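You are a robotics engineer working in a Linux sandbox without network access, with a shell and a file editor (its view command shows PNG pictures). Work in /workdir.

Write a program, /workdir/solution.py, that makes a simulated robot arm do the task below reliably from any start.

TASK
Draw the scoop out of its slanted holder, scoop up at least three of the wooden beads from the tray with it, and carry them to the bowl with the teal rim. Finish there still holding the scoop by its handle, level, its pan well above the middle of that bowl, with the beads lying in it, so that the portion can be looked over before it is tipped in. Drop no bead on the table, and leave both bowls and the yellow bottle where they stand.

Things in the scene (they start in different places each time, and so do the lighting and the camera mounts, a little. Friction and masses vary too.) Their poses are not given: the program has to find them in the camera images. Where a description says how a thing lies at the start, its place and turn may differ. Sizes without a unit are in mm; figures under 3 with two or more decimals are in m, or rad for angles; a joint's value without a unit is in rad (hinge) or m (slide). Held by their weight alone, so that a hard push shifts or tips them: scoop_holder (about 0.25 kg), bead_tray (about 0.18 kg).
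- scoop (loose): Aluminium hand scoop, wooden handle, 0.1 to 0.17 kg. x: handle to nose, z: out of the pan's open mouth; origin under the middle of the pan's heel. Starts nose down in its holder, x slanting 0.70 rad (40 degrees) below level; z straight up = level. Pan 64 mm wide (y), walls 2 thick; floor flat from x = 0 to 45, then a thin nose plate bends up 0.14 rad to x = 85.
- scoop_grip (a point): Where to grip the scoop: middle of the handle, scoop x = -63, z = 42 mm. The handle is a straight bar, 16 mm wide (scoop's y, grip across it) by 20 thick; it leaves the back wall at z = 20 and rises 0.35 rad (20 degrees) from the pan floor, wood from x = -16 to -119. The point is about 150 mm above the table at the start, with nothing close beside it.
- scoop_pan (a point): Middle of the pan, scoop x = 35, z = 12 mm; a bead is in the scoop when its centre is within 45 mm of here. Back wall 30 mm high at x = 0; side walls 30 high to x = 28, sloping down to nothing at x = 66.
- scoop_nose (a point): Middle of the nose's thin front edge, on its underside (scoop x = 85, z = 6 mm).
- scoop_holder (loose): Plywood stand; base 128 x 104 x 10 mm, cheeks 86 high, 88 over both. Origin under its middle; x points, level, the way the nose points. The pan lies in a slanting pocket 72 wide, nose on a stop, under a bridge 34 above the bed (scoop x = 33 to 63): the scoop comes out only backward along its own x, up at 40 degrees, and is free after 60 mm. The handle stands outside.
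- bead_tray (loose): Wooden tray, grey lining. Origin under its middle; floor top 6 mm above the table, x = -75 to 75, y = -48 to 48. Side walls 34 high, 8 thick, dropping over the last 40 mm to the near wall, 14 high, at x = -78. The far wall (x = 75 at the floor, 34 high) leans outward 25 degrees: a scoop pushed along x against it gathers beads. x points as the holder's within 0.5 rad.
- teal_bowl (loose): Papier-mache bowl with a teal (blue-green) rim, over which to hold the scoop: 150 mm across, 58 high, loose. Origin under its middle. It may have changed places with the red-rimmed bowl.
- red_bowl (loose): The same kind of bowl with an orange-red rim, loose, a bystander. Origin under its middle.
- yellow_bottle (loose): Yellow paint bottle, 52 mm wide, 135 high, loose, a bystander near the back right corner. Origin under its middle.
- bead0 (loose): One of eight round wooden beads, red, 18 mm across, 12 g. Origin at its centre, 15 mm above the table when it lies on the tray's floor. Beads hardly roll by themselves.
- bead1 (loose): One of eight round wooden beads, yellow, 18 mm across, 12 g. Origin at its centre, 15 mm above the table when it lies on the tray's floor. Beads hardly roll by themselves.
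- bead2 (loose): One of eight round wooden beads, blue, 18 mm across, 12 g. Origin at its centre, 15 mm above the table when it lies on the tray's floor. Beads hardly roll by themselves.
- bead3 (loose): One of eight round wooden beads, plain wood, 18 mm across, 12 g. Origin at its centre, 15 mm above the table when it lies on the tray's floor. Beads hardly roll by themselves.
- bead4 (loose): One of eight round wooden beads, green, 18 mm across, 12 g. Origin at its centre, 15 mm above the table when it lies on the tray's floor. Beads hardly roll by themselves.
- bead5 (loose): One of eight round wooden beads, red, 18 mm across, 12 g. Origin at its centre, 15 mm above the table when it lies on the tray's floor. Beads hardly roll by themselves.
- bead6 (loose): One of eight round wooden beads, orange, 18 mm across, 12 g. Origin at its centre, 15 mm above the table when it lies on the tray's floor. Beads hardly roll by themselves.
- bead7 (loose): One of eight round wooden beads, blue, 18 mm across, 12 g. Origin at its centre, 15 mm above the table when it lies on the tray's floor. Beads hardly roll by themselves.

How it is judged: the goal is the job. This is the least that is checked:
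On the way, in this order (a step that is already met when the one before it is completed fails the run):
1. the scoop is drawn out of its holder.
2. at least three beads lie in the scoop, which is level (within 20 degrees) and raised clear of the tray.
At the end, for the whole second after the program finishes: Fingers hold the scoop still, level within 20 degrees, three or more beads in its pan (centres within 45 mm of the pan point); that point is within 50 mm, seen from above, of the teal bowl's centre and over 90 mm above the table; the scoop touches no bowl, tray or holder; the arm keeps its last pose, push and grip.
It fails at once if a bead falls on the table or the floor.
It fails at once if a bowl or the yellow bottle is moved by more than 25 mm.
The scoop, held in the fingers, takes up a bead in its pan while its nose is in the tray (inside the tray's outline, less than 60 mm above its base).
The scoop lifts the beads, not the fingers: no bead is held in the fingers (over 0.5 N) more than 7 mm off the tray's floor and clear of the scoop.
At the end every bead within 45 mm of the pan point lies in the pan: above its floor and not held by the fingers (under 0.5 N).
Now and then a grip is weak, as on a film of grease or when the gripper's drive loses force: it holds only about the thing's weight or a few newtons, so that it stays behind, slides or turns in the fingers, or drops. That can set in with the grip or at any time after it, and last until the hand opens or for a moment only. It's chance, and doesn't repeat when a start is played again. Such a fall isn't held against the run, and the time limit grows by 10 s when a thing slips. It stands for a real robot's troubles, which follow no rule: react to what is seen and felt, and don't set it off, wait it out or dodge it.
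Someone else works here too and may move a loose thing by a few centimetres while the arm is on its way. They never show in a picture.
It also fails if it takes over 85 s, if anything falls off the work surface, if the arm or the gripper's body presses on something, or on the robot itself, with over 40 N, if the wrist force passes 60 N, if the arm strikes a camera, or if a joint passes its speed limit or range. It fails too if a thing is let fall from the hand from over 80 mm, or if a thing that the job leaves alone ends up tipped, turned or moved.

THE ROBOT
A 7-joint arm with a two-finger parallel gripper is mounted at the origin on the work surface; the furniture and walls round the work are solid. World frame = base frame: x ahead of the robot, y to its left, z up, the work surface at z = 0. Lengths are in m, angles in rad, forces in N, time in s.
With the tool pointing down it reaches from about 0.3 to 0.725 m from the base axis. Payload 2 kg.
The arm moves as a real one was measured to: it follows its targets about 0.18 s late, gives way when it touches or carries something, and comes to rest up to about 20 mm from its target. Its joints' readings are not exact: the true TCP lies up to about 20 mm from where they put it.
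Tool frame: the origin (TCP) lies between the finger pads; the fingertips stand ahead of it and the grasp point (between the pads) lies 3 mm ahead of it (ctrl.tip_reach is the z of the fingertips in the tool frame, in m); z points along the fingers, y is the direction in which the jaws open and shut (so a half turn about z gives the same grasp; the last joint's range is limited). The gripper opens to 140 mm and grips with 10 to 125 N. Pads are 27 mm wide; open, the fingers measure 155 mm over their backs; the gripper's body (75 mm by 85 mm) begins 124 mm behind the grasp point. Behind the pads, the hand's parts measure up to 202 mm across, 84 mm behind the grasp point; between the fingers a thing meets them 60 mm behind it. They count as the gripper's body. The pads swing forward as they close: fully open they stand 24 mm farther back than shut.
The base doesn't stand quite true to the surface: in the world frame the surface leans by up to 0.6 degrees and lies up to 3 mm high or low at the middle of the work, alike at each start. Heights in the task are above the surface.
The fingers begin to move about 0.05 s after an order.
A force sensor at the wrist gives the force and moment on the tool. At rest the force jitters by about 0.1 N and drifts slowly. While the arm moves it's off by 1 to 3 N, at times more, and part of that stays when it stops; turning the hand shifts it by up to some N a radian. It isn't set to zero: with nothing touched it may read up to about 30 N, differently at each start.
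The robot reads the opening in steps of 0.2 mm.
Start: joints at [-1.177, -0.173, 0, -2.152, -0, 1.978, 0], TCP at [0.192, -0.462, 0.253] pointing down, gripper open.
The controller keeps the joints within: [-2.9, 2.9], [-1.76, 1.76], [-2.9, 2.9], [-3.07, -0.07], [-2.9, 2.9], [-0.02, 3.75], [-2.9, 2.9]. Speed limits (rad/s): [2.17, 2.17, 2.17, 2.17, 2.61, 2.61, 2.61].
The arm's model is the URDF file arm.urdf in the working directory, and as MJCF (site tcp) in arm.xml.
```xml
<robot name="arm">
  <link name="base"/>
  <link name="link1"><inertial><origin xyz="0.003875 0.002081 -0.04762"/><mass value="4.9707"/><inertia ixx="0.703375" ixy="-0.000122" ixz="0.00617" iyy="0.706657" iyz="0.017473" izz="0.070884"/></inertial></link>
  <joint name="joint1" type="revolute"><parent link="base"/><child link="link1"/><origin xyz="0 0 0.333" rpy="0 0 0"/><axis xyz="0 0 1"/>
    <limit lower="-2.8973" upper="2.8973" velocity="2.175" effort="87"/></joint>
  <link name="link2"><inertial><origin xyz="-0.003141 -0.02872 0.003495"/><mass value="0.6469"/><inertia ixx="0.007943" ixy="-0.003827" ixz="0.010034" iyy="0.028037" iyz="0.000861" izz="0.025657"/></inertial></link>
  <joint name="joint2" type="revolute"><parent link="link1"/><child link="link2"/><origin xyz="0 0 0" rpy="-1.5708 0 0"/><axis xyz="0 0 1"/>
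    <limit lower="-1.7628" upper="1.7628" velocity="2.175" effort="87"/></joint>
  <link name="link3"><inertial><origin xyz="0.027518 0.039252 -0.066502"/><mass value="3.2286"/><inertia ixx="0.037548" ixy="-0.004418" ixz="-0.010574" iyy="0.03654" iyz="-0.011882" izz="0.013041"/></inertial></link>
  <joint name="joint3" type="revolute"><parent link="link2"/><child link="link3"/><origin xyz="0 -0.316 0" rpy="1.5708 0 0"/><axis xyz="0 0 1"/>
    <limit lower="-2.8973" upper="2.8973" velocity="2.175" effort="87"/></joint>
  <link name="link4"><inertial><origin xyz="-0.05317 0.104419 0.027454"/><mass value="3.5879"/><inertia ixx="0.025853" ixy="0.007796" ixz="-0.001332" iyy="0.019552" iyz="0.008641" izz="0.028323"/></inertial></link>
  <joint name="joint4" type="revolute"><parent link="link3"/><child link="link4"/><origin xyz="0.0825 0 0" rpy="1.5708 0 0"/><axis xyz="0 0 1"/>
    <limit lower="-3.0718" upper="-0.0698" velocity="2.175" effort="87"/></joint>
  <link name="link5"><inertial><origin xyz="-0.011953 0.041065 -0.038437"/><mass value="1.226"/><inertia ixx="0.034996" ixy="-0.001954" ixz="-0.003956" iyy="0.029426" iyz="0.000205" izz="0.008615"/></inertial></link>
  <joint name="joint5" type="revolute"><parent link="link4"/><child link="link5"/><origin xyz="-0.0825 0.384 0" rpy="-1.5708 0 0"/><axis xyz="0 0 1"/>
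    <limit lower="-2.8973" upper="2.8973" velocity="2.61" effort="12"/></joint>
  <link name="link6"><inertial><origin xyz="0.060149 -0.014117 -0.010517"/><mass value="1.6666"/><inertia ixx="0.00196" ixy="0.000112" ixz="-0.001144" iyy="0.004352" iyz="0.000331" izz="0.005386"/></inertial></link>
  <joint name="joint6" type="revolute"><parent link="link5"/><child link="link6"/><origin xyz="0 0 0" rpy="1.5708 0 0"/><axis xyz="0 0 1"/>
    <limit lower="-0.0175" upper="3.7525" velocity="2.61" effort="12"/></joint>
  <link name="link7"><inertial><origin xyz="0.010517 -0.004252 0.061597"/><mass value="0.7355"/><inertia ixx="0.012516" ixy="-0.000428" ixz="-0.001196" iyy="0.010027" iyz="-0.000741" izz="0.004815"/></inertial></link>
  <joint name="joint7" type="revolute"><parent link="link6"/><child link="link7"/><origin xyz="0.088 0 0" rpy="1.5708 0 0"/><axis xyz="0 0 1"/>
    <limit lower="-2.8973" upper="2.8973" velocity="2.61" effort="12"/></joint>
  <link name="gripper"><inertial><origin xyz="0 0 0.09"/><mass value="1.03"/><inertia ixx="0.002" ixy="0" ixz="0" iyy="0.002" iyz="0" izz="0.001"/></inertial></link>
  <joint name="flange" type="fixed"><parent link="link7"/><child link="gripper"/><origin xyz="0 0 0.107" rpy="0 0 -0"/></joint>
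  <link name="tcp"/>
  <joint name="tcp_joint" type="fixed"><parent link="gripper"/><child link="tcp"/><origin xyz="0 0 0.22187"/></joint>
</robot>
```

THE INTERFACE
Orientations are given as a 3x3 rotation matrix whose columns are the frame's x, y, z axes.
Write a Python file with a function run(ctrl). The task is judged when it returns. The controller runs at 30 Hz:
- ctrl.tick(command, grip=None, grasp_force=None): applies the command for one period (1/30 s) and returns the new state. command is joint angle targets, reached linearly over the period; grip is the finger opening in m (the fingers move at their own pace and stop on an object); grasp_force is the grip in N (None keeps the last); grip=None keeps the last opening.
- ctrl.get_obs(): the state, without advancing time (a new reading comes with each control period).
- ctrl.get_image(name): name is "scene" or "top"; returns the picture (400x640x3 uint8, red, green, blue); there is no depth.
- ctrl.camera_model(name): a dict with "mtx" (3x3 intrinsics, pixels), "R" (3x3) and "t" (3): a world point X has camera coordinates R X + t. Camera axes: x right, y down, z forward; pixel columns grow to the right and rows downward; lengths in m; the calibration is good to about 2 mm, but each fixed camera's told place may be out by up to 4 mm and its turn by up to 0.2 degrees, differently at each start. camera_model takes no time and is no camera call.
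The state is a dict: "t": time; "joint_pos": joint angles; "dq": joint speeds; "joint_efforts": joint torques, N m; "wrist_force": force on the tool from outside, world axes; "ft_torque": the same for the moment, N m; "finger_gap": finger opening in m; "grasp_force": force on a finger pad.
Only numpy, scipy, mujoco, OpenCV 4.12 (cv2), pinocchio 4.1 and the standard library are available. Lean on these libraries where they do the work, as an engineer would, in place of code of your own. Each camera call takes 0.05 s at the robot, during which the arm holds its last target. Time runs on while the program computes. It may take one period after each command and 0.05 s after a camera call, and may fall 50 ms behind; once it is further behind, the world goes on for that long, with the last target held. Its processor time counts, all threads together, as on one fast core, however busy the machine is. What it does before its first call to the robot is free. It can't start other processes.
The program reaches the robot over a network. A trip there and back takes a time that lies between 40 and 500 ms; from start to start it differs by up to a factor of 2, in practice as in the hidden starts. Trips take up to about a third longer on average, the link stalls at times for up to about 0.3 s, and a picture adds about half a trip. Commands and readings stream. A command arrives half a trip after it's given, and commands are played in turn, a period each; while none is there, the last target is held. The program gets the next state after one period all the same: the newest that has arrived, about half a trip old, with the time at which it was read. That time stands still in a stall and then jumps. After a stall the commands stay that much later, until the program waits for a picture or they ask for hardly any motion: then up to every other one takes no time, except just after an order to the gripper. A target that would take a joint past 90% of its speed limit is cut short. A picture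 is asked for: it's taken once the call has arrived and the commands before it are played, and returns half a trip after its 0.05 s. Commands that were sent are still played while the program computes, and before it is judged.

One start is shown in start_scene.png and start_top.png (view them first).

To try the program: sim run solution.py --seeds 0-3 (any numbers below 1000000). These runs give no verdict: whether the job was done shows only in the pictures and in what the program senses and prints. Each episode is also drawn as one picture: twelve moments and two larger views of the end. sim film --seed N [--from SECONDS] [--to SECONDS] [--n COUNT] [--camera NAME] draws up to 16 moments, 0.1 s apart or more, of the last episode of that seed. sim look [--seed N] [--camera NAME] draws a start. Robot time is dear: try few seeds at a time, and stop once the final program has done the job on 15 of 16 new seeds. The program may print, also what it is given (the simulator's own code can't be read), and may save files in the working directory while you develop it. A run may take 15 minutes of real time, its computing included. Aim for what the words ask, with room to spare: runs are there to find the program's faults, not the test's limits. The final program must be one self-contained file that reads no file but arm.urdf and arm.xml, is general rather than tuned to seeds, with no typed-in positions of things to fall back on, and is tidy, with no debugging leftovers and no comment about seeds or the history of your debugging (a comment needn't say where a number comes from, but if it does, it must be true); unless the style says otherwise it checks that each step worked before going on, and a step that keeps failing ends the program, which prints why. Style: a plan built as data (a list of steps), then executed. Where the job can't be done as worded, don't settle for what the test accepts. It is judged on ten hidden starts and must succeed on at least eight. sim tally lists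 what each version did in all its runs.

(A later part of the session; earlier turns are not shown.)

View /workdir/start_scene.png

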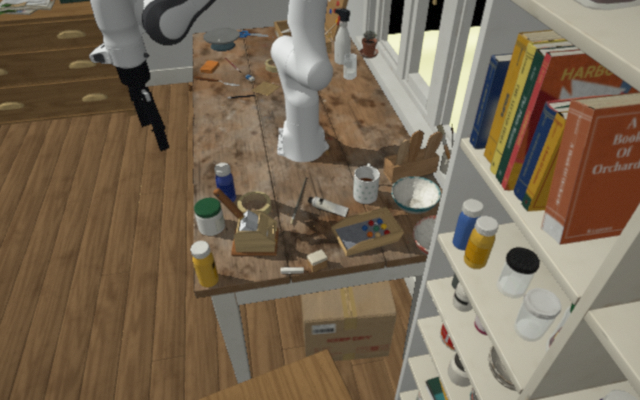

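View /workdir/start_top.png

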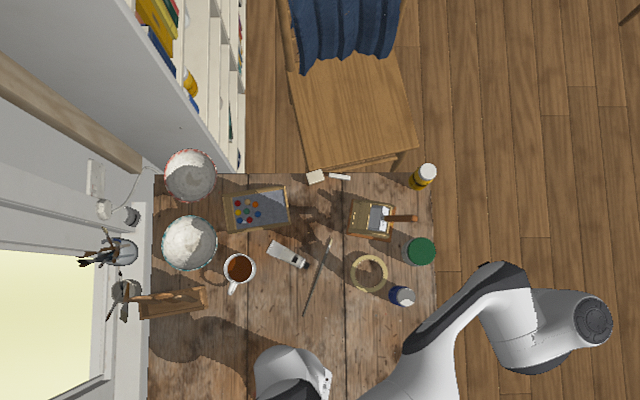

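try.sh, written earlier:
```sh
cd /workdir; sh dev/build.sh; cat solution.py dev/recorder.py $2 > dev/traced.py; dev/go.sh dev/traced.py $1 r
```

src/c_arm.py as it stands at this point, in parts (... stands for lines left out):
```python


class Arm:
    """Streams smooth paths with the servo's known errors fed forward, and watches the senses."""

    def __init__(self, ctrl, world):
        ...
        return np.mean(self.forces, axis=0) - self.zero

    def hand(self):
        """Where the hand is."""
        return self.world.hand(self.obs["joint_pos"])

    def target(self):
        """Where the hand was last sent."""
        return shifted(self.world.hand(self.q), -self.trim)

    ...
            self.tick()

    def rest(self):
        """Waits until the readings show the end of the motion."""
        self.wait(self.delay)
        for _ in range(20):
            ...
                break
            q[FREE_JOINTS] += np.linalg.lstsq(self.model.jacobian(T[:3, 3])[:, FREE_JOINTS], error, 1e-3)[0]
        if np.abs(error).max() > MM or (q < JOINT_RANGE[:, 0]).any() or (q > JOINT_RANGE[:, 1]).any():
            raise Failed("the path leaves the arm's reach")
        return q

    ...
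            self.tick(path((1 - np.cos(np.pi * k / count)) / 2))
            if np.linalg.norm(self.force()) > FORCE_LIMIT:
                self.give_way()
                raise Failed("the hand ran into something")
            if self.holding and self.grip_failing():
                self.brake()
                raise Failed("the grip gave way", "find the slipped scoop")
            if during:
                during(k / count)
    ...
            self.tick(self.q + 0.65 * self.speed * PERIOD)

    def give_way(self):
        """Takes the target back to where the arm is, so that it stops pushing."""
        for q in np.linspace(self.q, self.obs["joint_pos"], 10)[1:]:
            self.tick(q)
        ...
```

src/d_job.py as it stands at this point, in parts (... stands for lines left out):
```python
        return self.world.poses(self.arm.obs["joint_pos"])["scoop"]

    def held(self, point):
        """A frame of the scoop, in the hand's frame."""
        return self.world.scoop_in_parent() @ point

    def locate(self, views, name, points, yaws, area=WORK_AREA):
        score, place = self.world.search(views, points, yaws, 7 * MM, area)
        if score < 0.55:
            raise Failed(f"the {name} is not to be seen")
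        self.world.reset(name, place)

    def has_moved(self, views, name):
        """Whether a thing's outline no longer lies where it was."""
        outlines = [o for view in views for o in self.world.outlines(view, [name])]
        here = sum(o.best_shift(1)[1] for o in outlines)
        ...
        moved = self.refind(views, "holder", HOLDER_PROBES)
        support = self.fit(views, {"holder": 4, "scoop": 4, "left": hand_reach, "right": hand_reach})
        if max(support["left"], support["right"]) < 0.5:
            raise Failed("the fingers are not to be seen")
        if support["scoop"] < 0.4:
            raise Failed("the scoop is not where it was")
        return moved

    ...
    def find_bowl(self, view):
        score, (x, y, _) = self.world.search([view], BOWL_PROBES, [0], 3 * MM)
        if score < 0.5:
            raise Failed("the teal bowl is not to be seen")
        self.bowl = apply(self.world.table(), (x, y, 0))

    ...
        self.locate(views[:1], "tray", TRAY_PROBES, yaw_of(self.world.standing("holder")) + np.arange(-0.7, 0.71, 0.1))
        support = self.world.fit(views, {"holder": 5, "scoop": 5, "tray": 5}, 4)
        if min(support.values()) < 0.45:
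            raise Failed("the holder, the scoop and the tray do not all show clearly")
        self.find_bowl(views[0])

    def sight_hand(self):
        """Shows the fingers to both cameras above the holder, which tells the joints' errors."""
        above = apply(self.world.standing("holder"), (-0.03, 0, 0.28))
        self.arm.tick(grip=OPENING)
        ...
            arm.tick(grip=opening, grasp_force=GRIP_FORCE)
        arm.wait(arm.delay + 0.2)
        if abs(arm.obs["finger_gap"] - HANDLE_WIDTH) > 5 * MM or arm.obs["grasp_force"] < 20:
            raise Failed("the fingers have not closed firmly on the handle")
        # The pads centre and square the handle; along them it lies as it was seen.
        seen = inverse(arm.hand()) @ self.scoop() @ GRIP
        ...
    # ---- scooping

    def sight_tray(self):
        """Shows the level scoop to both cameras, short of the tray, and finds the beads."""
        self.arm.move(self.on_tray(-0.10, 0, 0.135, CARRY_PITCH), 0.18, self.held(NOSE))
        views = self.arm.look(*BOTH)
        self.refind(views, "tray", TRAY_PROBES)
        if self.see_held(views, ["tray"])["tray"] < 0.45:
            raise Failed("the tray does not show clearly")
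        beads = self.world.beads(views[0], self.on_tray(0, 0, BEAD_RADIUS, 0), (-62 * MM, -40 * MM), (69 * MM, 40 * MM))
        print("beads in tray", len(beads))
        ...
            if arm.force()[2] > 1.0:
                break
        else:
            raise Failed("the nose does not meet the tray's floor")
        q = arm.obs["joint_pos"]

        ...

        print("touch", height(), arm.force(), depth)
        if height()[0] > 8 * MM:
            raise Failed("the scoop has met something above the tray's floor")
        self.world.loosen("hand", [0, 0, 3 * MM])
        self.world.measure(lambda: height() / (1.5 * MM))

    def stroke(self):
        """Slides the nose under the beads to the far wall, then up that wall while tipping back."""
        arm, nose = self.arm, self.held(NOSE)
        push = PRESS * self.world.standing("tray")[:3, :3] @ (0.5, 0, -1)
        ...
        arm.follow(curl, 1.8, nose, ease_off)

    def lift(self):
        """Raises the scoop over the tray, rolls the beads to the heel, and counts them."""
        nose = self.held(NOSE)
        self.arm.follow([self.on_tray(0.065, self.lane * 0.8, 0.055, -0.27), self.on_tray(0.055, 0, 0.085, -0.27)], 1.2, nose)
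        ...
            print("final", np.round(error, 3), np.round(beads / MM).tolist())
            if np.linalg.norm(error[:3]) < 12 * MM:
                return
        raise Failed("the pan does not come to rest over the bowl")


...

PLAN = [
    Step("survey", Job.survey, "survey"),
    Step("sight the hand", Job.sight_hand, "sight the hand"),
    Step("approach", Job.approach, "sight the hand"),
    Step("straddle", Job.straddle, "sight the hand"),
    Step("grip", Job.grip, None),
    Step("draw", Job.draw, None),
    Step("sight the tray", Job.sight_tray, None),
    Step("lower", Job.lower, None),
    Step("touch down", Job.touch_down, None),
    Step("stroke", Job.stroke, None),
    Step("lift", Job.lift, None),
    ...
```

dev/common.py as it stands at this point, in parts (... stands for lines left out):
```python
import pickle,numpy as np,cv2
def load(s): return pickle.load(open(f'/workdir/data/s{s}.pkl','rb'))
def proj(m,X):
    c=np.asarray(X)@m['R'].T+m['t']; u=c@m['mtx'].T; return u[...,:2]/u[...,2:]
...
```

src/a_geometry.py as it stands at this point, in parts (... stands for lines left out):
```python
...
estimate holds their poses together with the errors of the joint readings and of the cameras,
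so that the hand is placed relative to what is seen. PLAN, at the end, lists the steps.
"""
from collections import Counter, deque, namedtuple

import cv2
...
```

```bash
cd /workdir; cat > src/c_arm.py <<'E'


# ---------------------------------------------------------------- the arm

# The arm's servo and joint friction, identified from logged motion.
JOINT_STIFFNESS = np.diag([40, 30, 50, 25, 35, 25, 10])
JOINT_DAMPING = np.diag([4, 6, 5, 5, 3, 2, 1])
FLANGE_STIFFNESS = np.diag([400] * 3 + [15] * 3)
FLANGE_DAMPING = np.diag([37] * 3 + [2] * 3)
FRICTION = np.array([0.65, 0.8, 0.85, 0.65, 0.88, 0.78, 0.33])
TORQUE_BIAS = np.array([-0.2, -1.15, -0.1, 1.15, 0.24, 0.0, -0.1])

JOINT_RANGE = np.array([[-2.9, 2.9], [-1.76, 1.76], [-2.9, 2.9], [-3.07, -0.07],
                        [-2.9, 2.9], [-0.02, 3.75], [-2.9, 2.9]]) + (0.1, -0.1)
FREE_JOINTS = [0, 1, 3, 4, 5, 6]  # the third joint stays put, which keeps the elbow up
JOINT_SPEED = 1.3
FORCE_LIMIT = 12.0
GRIP_FORCE = 90
SCOOP_WEIGHT = 1.3


def extent(step):
    """The length of a shift and turn; a turn counts as the way of a point 0.2 m off."""
    return np.linalg.norm(step * (1, 1, 1, 0.2, 0.2, 0.2))


class Arm:
    """Streams smooth paths with the servo's known errors fed forward, and watches the senses."""

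    def __init__(self, ctrl, world):
        self.ctrl, self.world, self.model = ctrl, world, world.model
        self.obs = ctrl.get_obs()
        self.q = self.obs["joint_pos"].copy()  # the readings that are wanted
        self.speed = np.zeros(7)
        self.drag = np.zeros(7)  # which way each joint last moved, from -1 to 1
        self.trim = np.zeros(3)  # what must be added to a target for the hand to rest on it
        self.push = np.zeros(3)  # the force that the scoop's nose is to exert
        self.delay = 0.4  # from a command to its effect in the readings; timed on the pictures
        self.watch_grip = False
        self.forces = deque([self.obs["wrist_force"]], maxlen=8)
        self.tare()

    def tare(self):
        self.zero = np.mean(self.forces, axis=0)

    def force(self):
        return np.mean(self.forces, axis=0) - self.zero

    def hand(self):
        """Where the hand is."""
        return self.world.hand(self.obs["joint_pos"])

    def target(self):
        """Where the hand was last sent."""
        return shifted(self.world.hand(self.q), -self.trim)

    def fingers_empty(self):
        return self.obs["finger_gap"] < HANDLE_WIDTH / 2

    def grip_firm(self):
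        return not self.fingers_empty() and self.obs["grasp_force"] > GRIP_FORCE / 2

    def tick(self, q=None, grip=None, grasp_force=None):
        q = self.q if q is None else q
        speed = (q - self.q) / PERIOD
        acceleration = np.clip((speed - self.speed) / PERIOD, -3, 3)
        self.drag += (np.sign(speed) - self.drag) * np.minimum(np.abs(q - self.q) / 0.0007, 0.5)
        self.q, self.speed = q, speed
        tool = self.model.tool(q)
        J = self.model.jacobian()
        torque = FRICTION * self.drag + TORQUE_BIAS
        if self.world.scoop_parent == "hand":
            scoop = tool @ self.world.scoop_in_parent()
            torque += SCOOP_WEIGHT * self.model.jacobian(scoop[:3, 3])[2]
            torque += self.push @ self.model.jacobian((scoop @ NOSE)[:3, 3])[:3]
        torque += 0.8 * (JOINT_DAMPING + J.T @ FLANGE_DAMPING @ J) @ speed
        torque += 0.8 * self.model.inertial_torque(speed, acceleration)
        lead = np.linalg.solve(JOINT_STIFFNESS + J.T @ FLANGE_STIFFNESS @ J, torque)
        self.obs = self.ctrl.tick(q + lead, grip=grip, grasp_force=grasp_force)
        self.forces.append(self.obs["wrist_force"])

    def wait(self, seconds):
        for _ in range(round(seconds / PERIOD)):
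            self.tick()

    def rest(self):
        """Waits until the readings show the end of the motion."""
        self.wait(self.delay)
        for _ in range(20):
            if np.abs(self.obs["dq"]).max() < 0.015:
                break
            self.tick()

    def look(self, *cameras):
        self.wait(0.2)
        views = []
        for name in cameras:
            before = self.ctrl.get_obs()["t"]
            image = self.ctrl.get_image(name)
            self.obs = self.ctrl.get_obs()
            self.delay += 0.3 * (np.clip(self.obs["t"] - before, 0.2, 0.8) - self.delay)
            views.append(View(name, image, self.ctrl.camera_model(name), self.obs))
        return views

    def joints_for(self, goal, q):
        q = q.copy()
        for _ in range(8):
            T = self.world.hand(q)
            error = difference(T, shifted(goal, self.trim))
            if extent(error) < 0.02 * MM:
                break
            J = self.model.jacobian(T[:3, 3])[:, FREE_JOINTS]
            q[FREE_JOINTS] += np.linalg.lstsq(J, error, rcond=1e-3)[0]
        if extent(error) > MM or (q < JOINT_RANGE[:, 0]).any() or (q > JOINT_RANGE[:, 1]).any():
            raise Failed("the path leaves the arm's reach")
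        return q

    def follow(self, waypoints, speed, frame=np.eye(4), during=None):
        """Leads a frame of the hand through poses at a mean speed; `during` is told the progress."""
        knots = [self.target() @ frame, *waypoints]
        along, joints = [0.0], [self.q]
        for A, B in zip(knots, knots[1:]):
            step = difference(A, B)
            count = int(extent(step) / 0.015) + 1
            for s in np.arange(1, count + 1) / count:
                along.append(along[-1] + extent(step) / count + 1e-6)
                joints.append(self.joints_for(shifted(A, s * step[:3], s * step[3:]) @ inverse(frame), joints[-1]))
        path = PchipInterpolator(along, joints)
        steepest = np.abs(np.diff(joints, axis=0) / np.diff(along)[:, None]).max()
        seconds = 0.3 + along[-1] * max(1 / speed, np.pi / 2 * steepest / JOINT_SPEED)
        for progress in np.linspace(0, 1, round(seconds / PERIOD) + 1)[1:]:
            if during:
                during(progress)
            self.tick(path(along[-1] * (1 - np.cos(np.pi * progress)) / 2))
            if np.linalg.norm(self.force()) > FORCE_LIMIT:
                self.give_way()
                raise Failed("the hand ran into something")
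            if self.watch_grip and not self.grip_firm():
                self.brake()
                raise Failed("the grip gave way")

    def move(self, goal, speed, frame=np.eye(4)):
        self.follow([goal], speed, frame)

    def brake(self):
        self.push = np.zeros(3)
        for _ in range(5):
            self.tick(self.q + 0.65 * self.speed * PERIOD)

    def give_way(self):
        """Takes the target back to where the arm is, so that it stops pushing."""
        self.push = np.zeros(3)
        for q in np.linspace(self.q, self.obs["joint_pos"], 12)[1:]:
            self.tick(q)
        self.rest()

    def settle(self, goal, frame=np.eye(4)):
        """Trims a frame of the resting, free hand onto a pose."""
        for _ in range(2):
            if np.linalg.norm(difference(self.hand() @ frame, goal)[:3]) < 2 * MM:
                break
            shortfall = difference(self.hand() @ frame, self.target() @ frame)[:3]
            self.trim = np.clip(self.trim + 0.8 * shortfall, -6 * MM, 6 * MM)
            self.move(goal, 0.05, frame)
            self.rest()
E
cat > src/d_job.py <<'E'


# ---------------------------------------------------------------- the steps

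BOTH = ("top", "scene")
UP = np.array([0.0, 0.0, 1.0])
DOWNWARD = pose(rotvec=(0, np.pi, 0))
# The hand in the scoop's frame: nearly upright at the holder, and leaning back, out of the top
# camera's way, when the scoop is level.
GRASP = GRIP @ aimed((0, 0, 0), pitch=-0.55) @ DOWNWARD @ pose((0, 0, -3 * MM))
STAND_OFF = pose((0, 0, -85 * MM))
OPENING = 56 * MM
LIGHT_GRIP = 10  # lets the handle turn between the pads

IN_HAND_SIGMA = [4 * MM, 0.5 * MM, 4 * MM, 0.015, 0.03, 0.01]
SLIPPED_SIGMA = [15 * MM, 1 * MM, 15 * MM, 0.03, 0.15, 0.03]
CREEP_SIGMA = [1 * MM, 0.2 * MM, 1 * MM, 0.003, 0.01, 0.003]
RESEATED_SIGMA = [8 * MM, 3 * MM, 2 * MM, 0.02, 0.03, 0.03]
LYING_SIGMA = [10 * MM, 10 * MM, 8 * MM, 0.1, 0.15, 0.15]

# The scoop runs along a side wall: in the middle, beads wedge on both sides and lift the tray.
LANE = 13 * MM
PRESS = 2.5
CARRY_PITCH = -0.14
SHOW_PITCH = -0.05
SHOW_HEIGHT = 135 * MM
REST_X = 40 * MM  # of the nose, when the scoop lies in the tray
BEADS_WANTED = 3


class Job:
    """The steps. Each checks its result and raises Failed; it may return the step to go on with."""

    def __init__(self, ctrl, model):
        self.world = World(model)
        self.arm = Arm(ctrl, self.world)
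        self.home = self.arm.hand()
        self.bowl = None
        self.lane = self.entry = self.entry_pitch = None
        self.gripped = None  # the scoop in the hand's frame, as it was taken
        self.loaded = False  # whether beads may be in the pan

    # ---- where things are

    def scoop(self):
        return self.world.poses(self.arm.obs["joint_pos"])["scoop"]

    def held(self, point):
        """A frame of the scoop, in the hand's frame."""
        return self.world.scoop_in_parent() @ point

    def seat(self):
        return self.world.standing("holder") @ SEATED

    def on_tray(self, x, y, height, pitch):
        return self.world.standing("tray") @ aimed((x, y, TRAY_FLOOR + height), pitch=pitch)

    def nose_in_tray(self):
        """The nose's pose from the middle of the tray's floor."""
        return inverse(self.on_tray(0, 0, 0, 0)) @ self.scoop() @ NOSE

    def is_over_tray(self):
        x, y, _ = self.nose_in_tray()[:3, 3]
        return -TRAY_END < x < TRAY_END + 20 * MM and abs(y) < 35 * MM

    def is_in_holder(self):
        x, y, z = (inverse(self.seat()) @ self.scoop() @ NOSE)[:3, 3]
        return -8 * MM < x < 100 * MM and abs(y) < 15 * MM and -10 * MM < z < 25 * MM

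    def over_bowl(self):
        # Headed so that the hand stays on the robot's side, clear of the furniture behind.
        heading = min(np.pi / 2, np.arctan2(self.bowl[1], self.bowl[0]) + 0.85)
        return aimed(self.bowl + SHOW_HEIGHT * UP, heading, SHOW_PITCH)

    def grasp(self):
        """The hand's pose at the handle, kept from lying low and from touching the table."""
        hand = self.scoop() @ GRASP
        hand = shifted(hand, turn=hand[:3, 1] * max(0, -0.1 - pitch_of(self.scoop())))
        return shifted(hand, max(0, 30 * MM - hand[2, 3]) * UP)

    def slip(self):
        return extent(difference(self.gripped @ GRIP, self.held(GRIP)) * (1, 1, 1, 0.6, 0.6, 0.6))

    # ---- seeing

    def locate(self, views, name, points, yaws, area=WORK_AREA):
        score, place = self.world.search(views, points, yaws, 7 * MM, area)
        if score < 0.55:
            raise Failed(f"the {name} is not to be seen")
        self.world.reset(name, place)

    def has_moved(self, views, name):
        """Whether a thing's outline no longer lies where it was."""
        outlines = [o for view in views for o in self.world.outlines(view, [name])]
        here = sum(o.best_shift(1)[1] for o in outlines)
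        return here < max(0.85 * sum(o.best_shift(18)[1] for o in outlines),
                          0.3 * sum(len(o.points) for o in outlines))

    def refind(self, views, name, points):
        """Seeks a thing again near its old place if it has left it, and says whether it had."""
        if not self.has_moved(views, name):
            self.world.loosen(name, [1.5 * MM, 1.5 * MM, 0.015])
            return False
        *place, yaw = self.world.x[BLOCK[name]]
        self.locate(views, name, points, yaw + np.arange(-0.6, 0.61, 0.1), np.add(place, [[-0.09], [0.09]]))
        return True

    def fit(self, views, reach):
        self.world.loosen("hand", [0.7 * MM] * 3)
        return self.world.fit(views, reach)

    def see_grasp(self, cameras, hand_reach=4):
        """Fits the open fingers and the scoop before them; says whether the scoop has moved."""
        views = self.arm.look(*cameras)
        before = self.scoop() @ GRIP
        reach = {"scoop": 6, **dict.fromkeys(FINGERS, hand_reach)}
        if self.world.scoop_parent == "holder":
            self.refind(views, "holder", HOLDER_PROBES)
            reach["holder"] = 5
        support = self.fit(views, reach)
        if hand_reach > 4 and max(support[finger] for finger in FINGERS) < 0.5:
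            raise Failed("the fingers are not to be seen")
        if support["scoop"] < 0.45:
            raise Failed("the scoop is not where it was")
        return extent(difference(before, self.scoop() @ GRIP)) > 10 * MM

    def see_held(self, views, tray=False):
        """Fits the scoop in the fingers, and the tray if asked; says whether the tray has moved."""
        if not self.arm.grip_firm():
            raise Failed("the grip gave way")
        reach = dict.fromkeys(("scoop", *FINGERS), 3)
        self.world.loosen("scoop", CREEP_SIGMA)
        before = self.world.x.copy(), self.world.cov.copy()
        if self.fit(views, reach)["scoop"] < 0.45 or self.slip() > 10 * MM:
            self.world.x, self.world.cov = before
            raise Failed("the scoop has slipped in the fingers")
        return tray and self.see_tray(views)

    def see_tray(self, views):
        before = self.world.standing("tray")
        self.refind(views, "tray", TRAY_PROBES)
        if self.world.fit(views, {"tray": 5}, 2)["tray"] < 0.4:
            raise Failed("the tray does not show clearly")
        return extent(difference(before, self.world.standing("tray"))) > 8 * MM

    def seek_held(self, views):
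        """Finds how far the scoop has turned and slid between the pads."""
        def score(base):
            self.world.attach_scoop("hand", base, SLIPPED_SIGMA)
            return sum(o.best_shift(6)[1] for view in views for o in self.world.outlines(view, ["scoop"]))

        along_handle = HANDLE_ROOT[:3, 0]
        score(max((pose(rotvec=(0, turn, 0)) @ self.gripped @ pose(slide * MM * along_handle)
                   for turn in np.arange(-0.6, 1.7, 0.12) for slide in (-20, 0, 20, 42)), key=score))
        if self.world.fit(views, {"scoop": 6}, 4)["scoop"] < 0.4:
            raise Failed("the scoop is not to be seen in the fingers")

    def find_bowl(self, view):
        score, (x, y, _) = self.world.search([view], BOWL_PROBES, [0], 3 * MM)
        if score < 0.5:
            raise Failed("the teal bowl is not to be seen")
        self.bowl = apply(self.world.table(), (x, y, 0))

    def beads_in_pan(self, view):
        frame = self.scoop() @ pose((0, 0, 2 * MM + BEAD_RADIUS))
        return self.world.beads(view, frame, (7 * MM, -24 * MM), (80 * MM, 24 * MM))

    def choose_stroke(self, view):
        """Picks the lane that holds more beads, and a place before them to set the nose down."""
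        beads = self.world.beads(view, self.on_tray(0, 0, BEAD_RADIUS, 0), (-67 * MM, -40 * MM), (69 * MM, 40 * MM))
        if len(beads) < BEADS_WANTED:
            raise Failed(f"only {len(beads)} beads show in the tray")
        caught = {y: ramp(np.abs(beads[:, 1] - y), 38 * MM, 22 * MM) for y in (LANE, -LANE)}
        self.lane = max(caught, key=lambda y: caught[y].sum())
        nearest = beads[np.abs(beads[:, 1] - self.lane) < 45 * MM, 0].min()
        self.entry = np.clip(nearest - 22 * MM, -55 * MM, 10 * MM)
        # Steep enough for the pan's underside to clear the near wall.
        self.entry_pitch = max(0.33, np.arctan2(22 * MM, self.entry + TRAY_END))

    # ---- fetching the scoop

    def survey(self):
        views = self.arm.look(*BOTH)
        self.locate(views, "holder", HOLDER_PROBES, np.arange(0, 2 * np.pi, 0.2))
        self.locate(views[:1], "tray", TRAY_PROBES, yaw_of(self.seat()) + np.arange(-0.7, 0.71, 0.1))
        support = self.world.fit(views, {"holder": 5, "scoop": 5, "tray": 5}, 4)
        if min(support.values()) < 0.45:
            raise Failed("the holder, the scoop and the tray do not all show clearly")
        self.choose_stroke(views[0])
        self.find_bowl(views[0])

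    def sight_hand(self):
        """Shows the fingers to both cameras above the holder, which tells the joints' errors."""
        above = apply(self.world.standing("holder"), (-0.03, 0, 0.28))
        self.arm.tick(grip=OPENING)
        self.arm.move(aimed(above, np.pi / 2, -0.65) @ DOWNWARD, 0.22)
        self.see_grasp(BOTH, hand_reach=13)

    def grasp_cameras(self):
        return ["scene"] if self.world.scoop_parent == "holder" else BOTH

    def approach(self):
        for _ in range(3):
            self.arm.move(self.grasp() @ STAND_OFF, 0.18)
            if not self.see_grasp(self.grasp_cameras()):
                return
        raise Failed("the scoop does not stay put")

    def straddle(self):
        self.arm.tare()
        self.arm.move(self.grasp(), 0.09)
        if self.see_grasp(self.grasp_cameras()):
            raise Failed("the scoop has moved")
        self.arm.settle(self.grasp())

    def grip(self):
        arm = self.arm
        for opening in np.r_[np.linspace(OPENING, 28 * MM, 6), np.linspace(26 * MM, 12 * MM, 10), 0]:
            arm.tick(grip=opening, grasp_force=GRIP_FORCE)
        arm.wait(arm.delay + 0.2)
        for _ in range(12):
            if not arm.grip_firm():
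                arm.tick()
        if not arm.grip_firm() or arm.obs["finger_gap"] > HANDLE_WIDTH + 2 * MM:
            raise Failed("the fingers have not closed firmly on the handle")
        # The pads centre and square the handle; along them it lies as it was seen.
        nominal = inverse(GRASP) @ GRIP
        seen = inverse(arm.hand() @ nominal) @ self.scoop() @ GRIP
        self.gripped = nominal @ aimed(seen[:3, 3] * (1, 0, 1), pitch=pitch_of(seen)) @ inverse(GRIP)
        was_lying = self.world.scoop_parent != "holder"
        self.world.attach_scoop("hand", self.gripped, IN_HAND_SIGMA)
        arm.watch_grip = True
        if was_lying:
            return "carry on"

    def draw(self):
        self.arm.move(shifted(self.arm.target(), self.seat()[:3, :3] @ (-78 * MM, 0, 4 * MM)), 0.06)
        self.see_held(self.arm.look("scene"))
        self.arm.move(shifted(self.arm.target(), 50 * MM * UP), 0.12)

    # ---- scooping

    def sight_tray(self):
        """Shows the level scoop to both cameras, short of the tray, and finds the beads."""
        self.arm.move(self.on_tray(-0.09, 0, 0.15, CARRY_PITCH), 0.18, self.held(NOSE))
        views = self.arm.look(*BOTH)
        self.see_held(views, tray=True)
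        self.choose_stroke(views[0])

    def lower(self):
        self.arm.move(self.on_tray(self.entry, 0.5 * self.lane, 45 * MM, self.entry_pitch), 0.15, self.held(NOSE))
        if self.see_held(self.arm.look("scene"), tray=True):
            raise Failed("the tray has moved")

    def touch_down(self):
        """Feels for the tray's floor with the nose, and corrects the heights by it."""
        arm, nose = self.arm, self.held(NOSE)
        near = self.on_tray(self.entry, 0.8 * self.lane, 12 * MM, self.entry_pitch)
        arm.move(near, 0.06, nose)
        arm.rest()
        arm.settle(near, nose)
        arm.wait(0.2)
        arm.tare()
        for depth in (14, 18, 22):
            arm.move(shifted(near, -depth * MM * UP), 0.03, nose)
            arm.rest()
            arm.wait(0.15)
            if arm.force()[2] > 1.0:
                break
        else:
            raise Failed("the nose does not meet the tray's floor")
        if self.see_held(arm.look("scene"), tray=True):
            raise Failed("the tray has moved")
        if self.nose_in_tray()[2, 3] > 8 * MM:
            raise Failed("the scoop has met something above the tray's floor")
        self.world.loosen("hand", [0, 0, 3 * MM])
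        self.world.measure(lambda: self.nose_in_tray()[2:3, 3] / (1.5 * MM))

    def stroke(self):
        """Slides the nose under the beads to the far wall, then up that wall while tipping back."""
        arm, nose = self.arm, self.held(NOSE)
        push = PRESS * self.world.standing("tray")[:3, :3] @ (0.5, 0, -1)

        def ease_off(progress):
            arm.push = push * ramp(progress, 0.3, 0.1)

        self.loaded = True
        arm.push = push
        arm.follow([self.on_tray(self.entry + 12 * MM, self.lane, 0, self.entry_pitch),
                    self.on_tray(TRAY_END, self.lane, 0, 0.24)], 0.04, nose)
        arm.follow([self.on_tray(TRAY_END + x * MM, self.lane, height * MM, pitch)
                    for x, height, pitch in ((1, 3, 0.13), (5, 14, 0.0), (6, 29, -0.16))], 0.057, nose, ease_off)

    def lift(self):
        """Raises the scoop over the tray, rolls the beads to the heel, and counts them."""
        nose = self.held(NOSE)
        for tip_back in (-0.27, -0.42):
            clear = self.on_tray(0.065, 0.8 * self.lane, max(0.055, self.nose_in_tray()[2, 3]), -0.27)
            self.arm.follow([clear, self.on_tray(0.055, 0, 0.085, tip_back)], 0.08, nose)
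            self.arm.move(self.on_tray(0.055, 0, 0.085, CARRY_PITCH), 0.08, nose)
            views = self.arm.look(*BOTH)
            self.see_held(views)
            beads = self.beads_in_pan(views[0])
            if (beads[:, 0] < 62 * MM).all():
                break
        else:
            raise Failed("a bead stays on the nose", "empty the pan")
        if len(beads) < BEADS_WANTED:
            self.loaded = len(beads) > 0
            raise Failed(f"{len(beads)} beads lie in the pan", "empty the pan")
        self.find_bowl(views[0])

    # ---- presenting

    def carry(self):
        here, there = self.arm.target() @ self.held(PAN), self.over_bowl()
        way = difference(here, there)
        tipped = there @ aimed((0, 0, 0), pitch=CARRY_PITCH - SHOW_PITCH)
        self.arm.follow([shifted(here, way[:3] * (0.25, 0.25, 1), way[3:] * (0, 0, 0.25)),
                         shifted(tipped, -way[:3] * (0.1, 0.1, 0)), there], 0.12, self.held(PAN))

    def present(self):
        for _ in range(3):
            views = self.arm.look(*BOTH)
            self.see_held(views)
            self.find_bowl(views[0])
            count = len(self.beads_in_pan(views[0]))
            if count < BEADS_WANTED:
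                raise Failed(f"only {count} beads show in the pan")
            error = difference(self.scoop() @ PAN, self.over_bowl())
            if np.linalg.norm(error[:3]) < 15 * MM and np.linalg.norm(error[3:5]) < 0.1:
                print(f"The scoop holds {count} beads over the teal bowl.")
                return None
            self.arm.move(self.over_bowl(), 0.06, self.held(PAN))
        raise Failed("the pan does not come to rest over the bowl")

    # ---- recovering

    def rise(self, height, frame=np.eye(4)):
        """Takes a frame of the hand straight up to a height, unless it is there already."""
        target = self.arm.target()
        lack = height - (target @ frame)[2, 3]
        if lack > 2 * MM:
            self.arm.move(shifted(target, lack * UP), 0.12)

    def lead_loosely(self, scoop_poses):
        """Takes the scoop through poses on a support, letting it turn back between the pads."""
        pads = inverse(self.world.scoop_in_parent())[:3, 3]
        hand = scoop_poses[-1] @ GRASP
        self.arm.tick(grasp_force=LIGHT_GRIP)
        self.arm.follow([shifted(hand, apply(T, pads) - hand[:3, 3]) for T in scoop_poses], 0.07)

    def take_stock(self):
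        """Looks at how the scoop is held after a failure, and chooses the way on."""
        self.arm.watch_grip = False
        views = self.arm.look(*BOTH)
        if self.arm.fingers_empty():
            return "let go"
        self.seek_held(views)
        if self.is_in_holder():
            return "reseat"
        # A full scoop that has only turned a little is better levelled than taken all the way back.
        tolerated = 40 * MM if self.loaded and not self.is_over_tray() else 10 * MM
        if not self.arm.grip_firm() or self.slip() > tolerated:
            return "lay down"
        self.gripped = self.world.scoop_in_parent()
        self.arm.watch_grip = True
        return "carry" if self.loaded and not self.is_over_tray() else "carry on"

    def carry_on(self):
        """Takes a well-held scoop up from wherever it is."""
        if self.loaded and self.is_over_tray():
            self.rise(0.04, self.held(NOSE))
            return "lift"
        self.loaded = False
        self.rise(0.12, self.held(NOSE))
        return "sight the tray"

    def empty_pan(self):
        if self.loaded:
            self.arm.follow([self.on_tray(0.035, 0, 0.04, 0), self.on_tray(0.03, 0, 0.025, 0.45)],
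                            0.07, self.held(NOSE))
            self.arm.wait(0.5)
        self.loaded = False

    def reseat(self):
        rest = self.seat() @ pose((-5 * MM, 0, 1 * MM))
        self.lead_loosely([rest])
        self.world.attach_scoop("holder", SEATED, RESEATED_SIGMA)

    def lay_down(self):
        """Lays the scoop in the tray, where no bead is lost, so that it can be gripped anew."""
        arm = self.arm
        if not self.is_over_tray() or self.nose_in_tray()[2, 3] > 50 * MM:
            pitch = pitch_of(self.nose_in_tray())
            level = self.loaded and pitch < 0.15
            x, pitch = (REST_X, -0.05) if level else (self.entry, max(pitch, self.entry_pitch))
            if not self.is_over_tray():
                if not level:
                    self.rise(0.12, self.held(NOSE))
                arm.move(self.on_tray(x, 0, 0.11, pitch), 0.15, self.held(NOSE))
            arm.move(self.on_tray(x, 0, 0.04, pitch), 0.1, self.held(NOSE))
            views = arm.look(*BOTH)
            if arm.fingers_empty():
                raise Failed("the scoop has fallen", "let go")
            self.seek_held(views)
            self.see_tray(views)
        nose = self.nose_in_tray()
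        x, y, pitch = np.clip(nose[0, 3], -50 * MM, 65 * MM), np.clip(nose[1, 3], -LANE, LANE), pitch_of(nose)
        # The nose stays put while the scoop is steep: pushed on then, it would dig in.
        path = [self.on_tray(x, y, -2 * MM, p) for p in np.arange(pitch, 0.35, -0.2)]
        path += [self.on_tray(max(x, REST_X), y, height * MM, p) for height, p in ((0, 0.15), (5, 0)) if p < pitch or not p]
        self.lead_loosely([T @ inverse(NOSE) for T in path])
        self.world.attach_scoop("table", inverse(self.world.table()) @ path[-1] @ inverse(NOSE), LYING_SIGMA)

    def let_go(self):
        arm = self.arm
        arm.watch_grip = False
        lost = self.world.scoop_parent == "hand"
        if lost:
            self.world.attach_scoop("holder", SEATED, RESEATED_SIGMA)
        elif self.world.scoop_parent == "holder":
            self.world.loosen("scoop", RESEATED_SIGMA)
        for opening in np.linspace(HANDLE_WIDTH, OPENING, 10):
            arm.tick(grip=opening)
        arm.wait(0.2)
        arm.tare()
        if lost:
            return "find the scoop"
        arm.move(arm.target() @ STAND_OFF, 0.12)

    def find_scoop(self):
        """Clears the cameras' view and seeks the scoop: in its holder, else lying open side up."""
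        self.rise(0.28)
        self.arm.move(shifted(self.home, (0.28 - self.home[2, 3]) * UP), 0.25)
        views = self.arm.look(*BOTH)
        self.see_tray(views)
        score, place = self.world.search(views, HOLDER_PROBES, yaw_of(self.seat()) + np.arange(-0.6, 0.61, 0.1))
        if score > 0.75:
            self.world.reset("holder", place)
            self.world.attach_scoop("holder", SEATED, RESEATED_SIGMA)
            if min(self.world.fit(views, {"holder": 5, "scoop": 6}, 4).values()) > 0.55:
                return
        found = []
        for rest in LYING:
            _, (x, y, yaw) = self.world.search(views, lying_probes(rest), np.arange(0, 2 * np.pi, 0.2), 7 * MM)
            trial = copy.copy(self.world)
            trial.x, trial.cov = trial.x.copy(), trial.cov.copy()
            trial.attach_scoop("table", aimed((x, y, 0), yaw) @ rest, LYING_SIGMA)
            found.append((trial.fit(views, {"scoop": 6}, 4)["scoop"], trial.scoop_in_parent()))
        support, lying = max(found, key=lambda item: item[0])
        if support < 0.55 or abs(lying[2, 1]) > 0.35:
            raise Failed("the scoop does not lie where, and so that, it can be picked up")
        self.world.attach_scoop("table", lying, LYING_SIGMA)
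        self.world.fit(views, {"scoop": 2}, 2)
        above = self.grasp() @ STAND_OFF
        self.arm.move(shifted(above, (0.28 - above[2, 3]) * UP), 0.22)


# ---------------------------------------------------------------- the plan

# After a step comes the one it returns, else `then`, else the next in the list.
Step = namedtuple("Step", "name action on_failure then", defaults=[None])

PLAN = [
    Step("survey", Job.survey, "survey"),
    Step("sight the hand", Job.sight_hand, "sight the hand"),
    Step("approach", Job.approach, "find the scoop"),
    Step("straddle", Job.straddle, "let go"),
    Step("grip", Job.grip, "let go"),
    Step("draw", Job.draw, "take stock"),
    Step("sight the tray", Job.sight_tray, "take stock"),
    Step("lower", Job.lower, "take stock"),
    Step("touch down", Job.touch_down, "take stock"),
    Step("stroke", Job.stroke, "take stock"),
    Step("lift", Job.lift, "take stock"),
    Step("carry", Job.carry, "take stock"),
    Step("present", Job.present, "take stock", then="done"),

    Step("take stock", Job.take_stock, "take stock"),
    Step("empty the pan", Job.empty_pan, "take stock"),
    Step("carry on", Job.carry_on, "take stock"),
    Step("reseat", Job.reseat, "take stock", then="let go"),
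    Step("lay down", Job.lay_down, "take stock", then="let go"),
    Step("let go", Job.let_go, "find the scoop", then="approach"),
    Step("find the scoop", Job.find_scoop, "find the scoop", then="approach"),
]
MOST_FAILURES = 3


def run(ctrl):
    job = Job(ctrl, Model())
    names = [step.name for step in PLAN]
    failures = Counter()
    name = names[0]
    while name != "done":
        index = names.index(name)
        step = PLAN[index]
        try:
            name = step.action(job) or step.then or names[index + 1]
        except Failed as failure:
            failures[name] += 1
            print(f"At {job.arm.obs['t']:.1f} s the step '{name}' failed: {failure}.")
            if failures[name] == MOST_FAILURES:
                print("It keeps failing, so the job ends here unfinished.")
                return
            name = failure.resume or step.on_failure
E
cat >> src/b_vision.py <<'E'

# Ways for a fallen scoop to lie open side up: flat, tipped back on its handle, or propped on something.
LYING = [pose((0, 0, 3 * MM)), aimed((0, 0, 3 * MM), pitch=-0.35),
         aimed((0, 0, 25 * MM), pitch=0.3), aimed((0, 0, 50 * MM), pitch=0.65)]


def lying_probes(frame):
    return (handle_probes(frame) + probes(GREY, [(x, y, 4) for x in (10, 45, 75) for y in (-22, 22)], frame)
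            + probes(WOOD, [(-50, y, 35) for y in (-22, 22)], frame))
E
sed -i 's/^from collections import/import copy\nfrom collections import/' src/a_geometry.py
cat > dev/inject.py <<'E'

# fault injection for development: FAULTS maps a run (told apart by its camera) to (step, delay, opening, duration, hide)
_F={'on':False,'done':False}
def _inject(j,g,f):
    if 'spec' not in _F:
        _F['spec']=FAULTS[_seed_of(j.arm.ctrl.camera_model('top')['t'])]; print('FAULT',_F['spec'])
    step,delay,opening,dur,hide=_F['spec']; name,t0=_REC['steps'][-1]; t=j.arm.obs['t']
    if not _F['done'] and not _F['on'] and name==step and t>t0+delay: _F.update(on=True,t=t); print('fault at',round(t,1))
    if _F['on']:
        if g is not None and g>.017: _F.update(on=False,done=True); return g,f
        if t>_F['t']+dur: _F.update(on=False,done=True); return 0.0,f
        return opening,f
    return g,f
_firm=Arm.grip_firm
Arm.grip_firm=lambda s:(not s.fingers_empty()) if _F.get('t') and _F['spec'][4] and s.obs['t']<_F['t']+min(_F['spec'][3]+1,1e3) and (_F['on'] or _F['spec'][3]<5) else _firm(s)
def _seed_of(t):
    return min(FAULTS,key=lambda s:np.linalg.norm(_pk.load(open(f'data/s{s}.pkl','rb'))['top_cam']['t']-t))
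E
cat > dev/fault.sh <<'E'
cd /workdir; (cat dev/inject.py; echo "FAULTS=$2") > /tmp/inj.py; sh dev/try.sh $1 /tmp/inj.py
E
sh dev/fault.sh 6-9 "{6:('sight the tray',1.2,.0159,99,False),7:('draw',.3,.0159,99,False),8:('stroke',1.5,.0159,99,True),9:('lower',.3,.0162,.25,True)}"
```

```text
seed 6: ran (65.97 s, 4.12 s of it while the program computed)
  peaks (forces smoothed over 0.04 s; joint_speed as a share of its limit): {'wrist_N': 4.41, 'joint_speed': 0.34}
  printed:
    FAULT ('sight the tray', 1.2, 0.0159, 99, False)
    At 10.4 s the step 'grip' failed: the fingers have not closed firmly on the handle.
    fault at 20.1
    At 20.8 s the step 'sight the tray' failed: the grip gave way.
    The scoop holds 5 beads over the teal bowl.
    data/r_1799219188.479.pkl
seed 7: ran (41.59 s, 2.76 s of it while the program computed)
  peaks (forces smoothed over 0.04 s; joint_speed as a share of its limit): {'wrist_N': 4.09, 'joint_speed': 0.31}
  printed:
    FAULT ('draw', 0.3, 0.0159, 99, False)
    fault at 9.9
    At 10.4 s the step 'draw' failed: the grip gave way.
    The scoop holds 6 beads over the teal bowl.
    data/r_1799219141.090.pkl
seed 8: ran (36.34 s, 3.78 s of it while the program computed)
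  peaks (forces smoothed over 0.04 s; joint_speed as a share of its limit): {'wrist_N': 3.17, 'joint_speed': 0.3}
  printed:
    FAULT ('stroke', 1.5, 0.0159, 99, True)
    fault at 23.5
    At 29.6 s the step 'lift' failed: the scoop has slipped in the fingers.
    At 30.8 s the step 'take stock' failed: the scoop is not to be seen in the fingers.
    At 32.5 s the step 'take stock' failed: the scoop is not to be seen in the fingers.
    At 34.2 s the step 'take stock' failed: the scoop is not to be seen in the fingers.
    It keeps failing, so the job ends here unfinished.
    data/r_1799219127.450.pkl
seed 9: ran (37.22 s, 5.25 s of it while the program computed)
  peaks (forces smoothed over 0.04 s; joint_speed as a share of its limit): {'wrist_N': 4.38, 'joint_speed': 0.35}
  printed:
    FAULT ('lower', 0.3, 0.0162, 0.25, True)
    At 9.6 s the step 'draw' failed: the grip gave way.
    fault at 23.1
    At 23.9 s the step 'lower' failed: the grip gave way.
    At 30.0 s the step 'find the scoop' failed: the scoop does not lie where, and so that, it can be picked up.
    At 32.2 s the step 'find the scoop' failed: the scoop does not lie where, and so that, it can be picked up.
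    At 34.6 s the step 'find the scoop' failed: the scoop does not lie where, and so that, it can be picked up.
    It keeps failing, so the job ends here unfinished.
    data/r_1799219138.178.pkl
seed 6 drawn, picture: /workdir/pics/film_39_6.png
seed 7 drawn, picture: /workdir/pics/film_39_7.png
seed 8 drawn, picture: /workdir/pics/film_39_8.png
seed 9 drawn, picture: /workdir/pics/film_39_9.png
4 run
```

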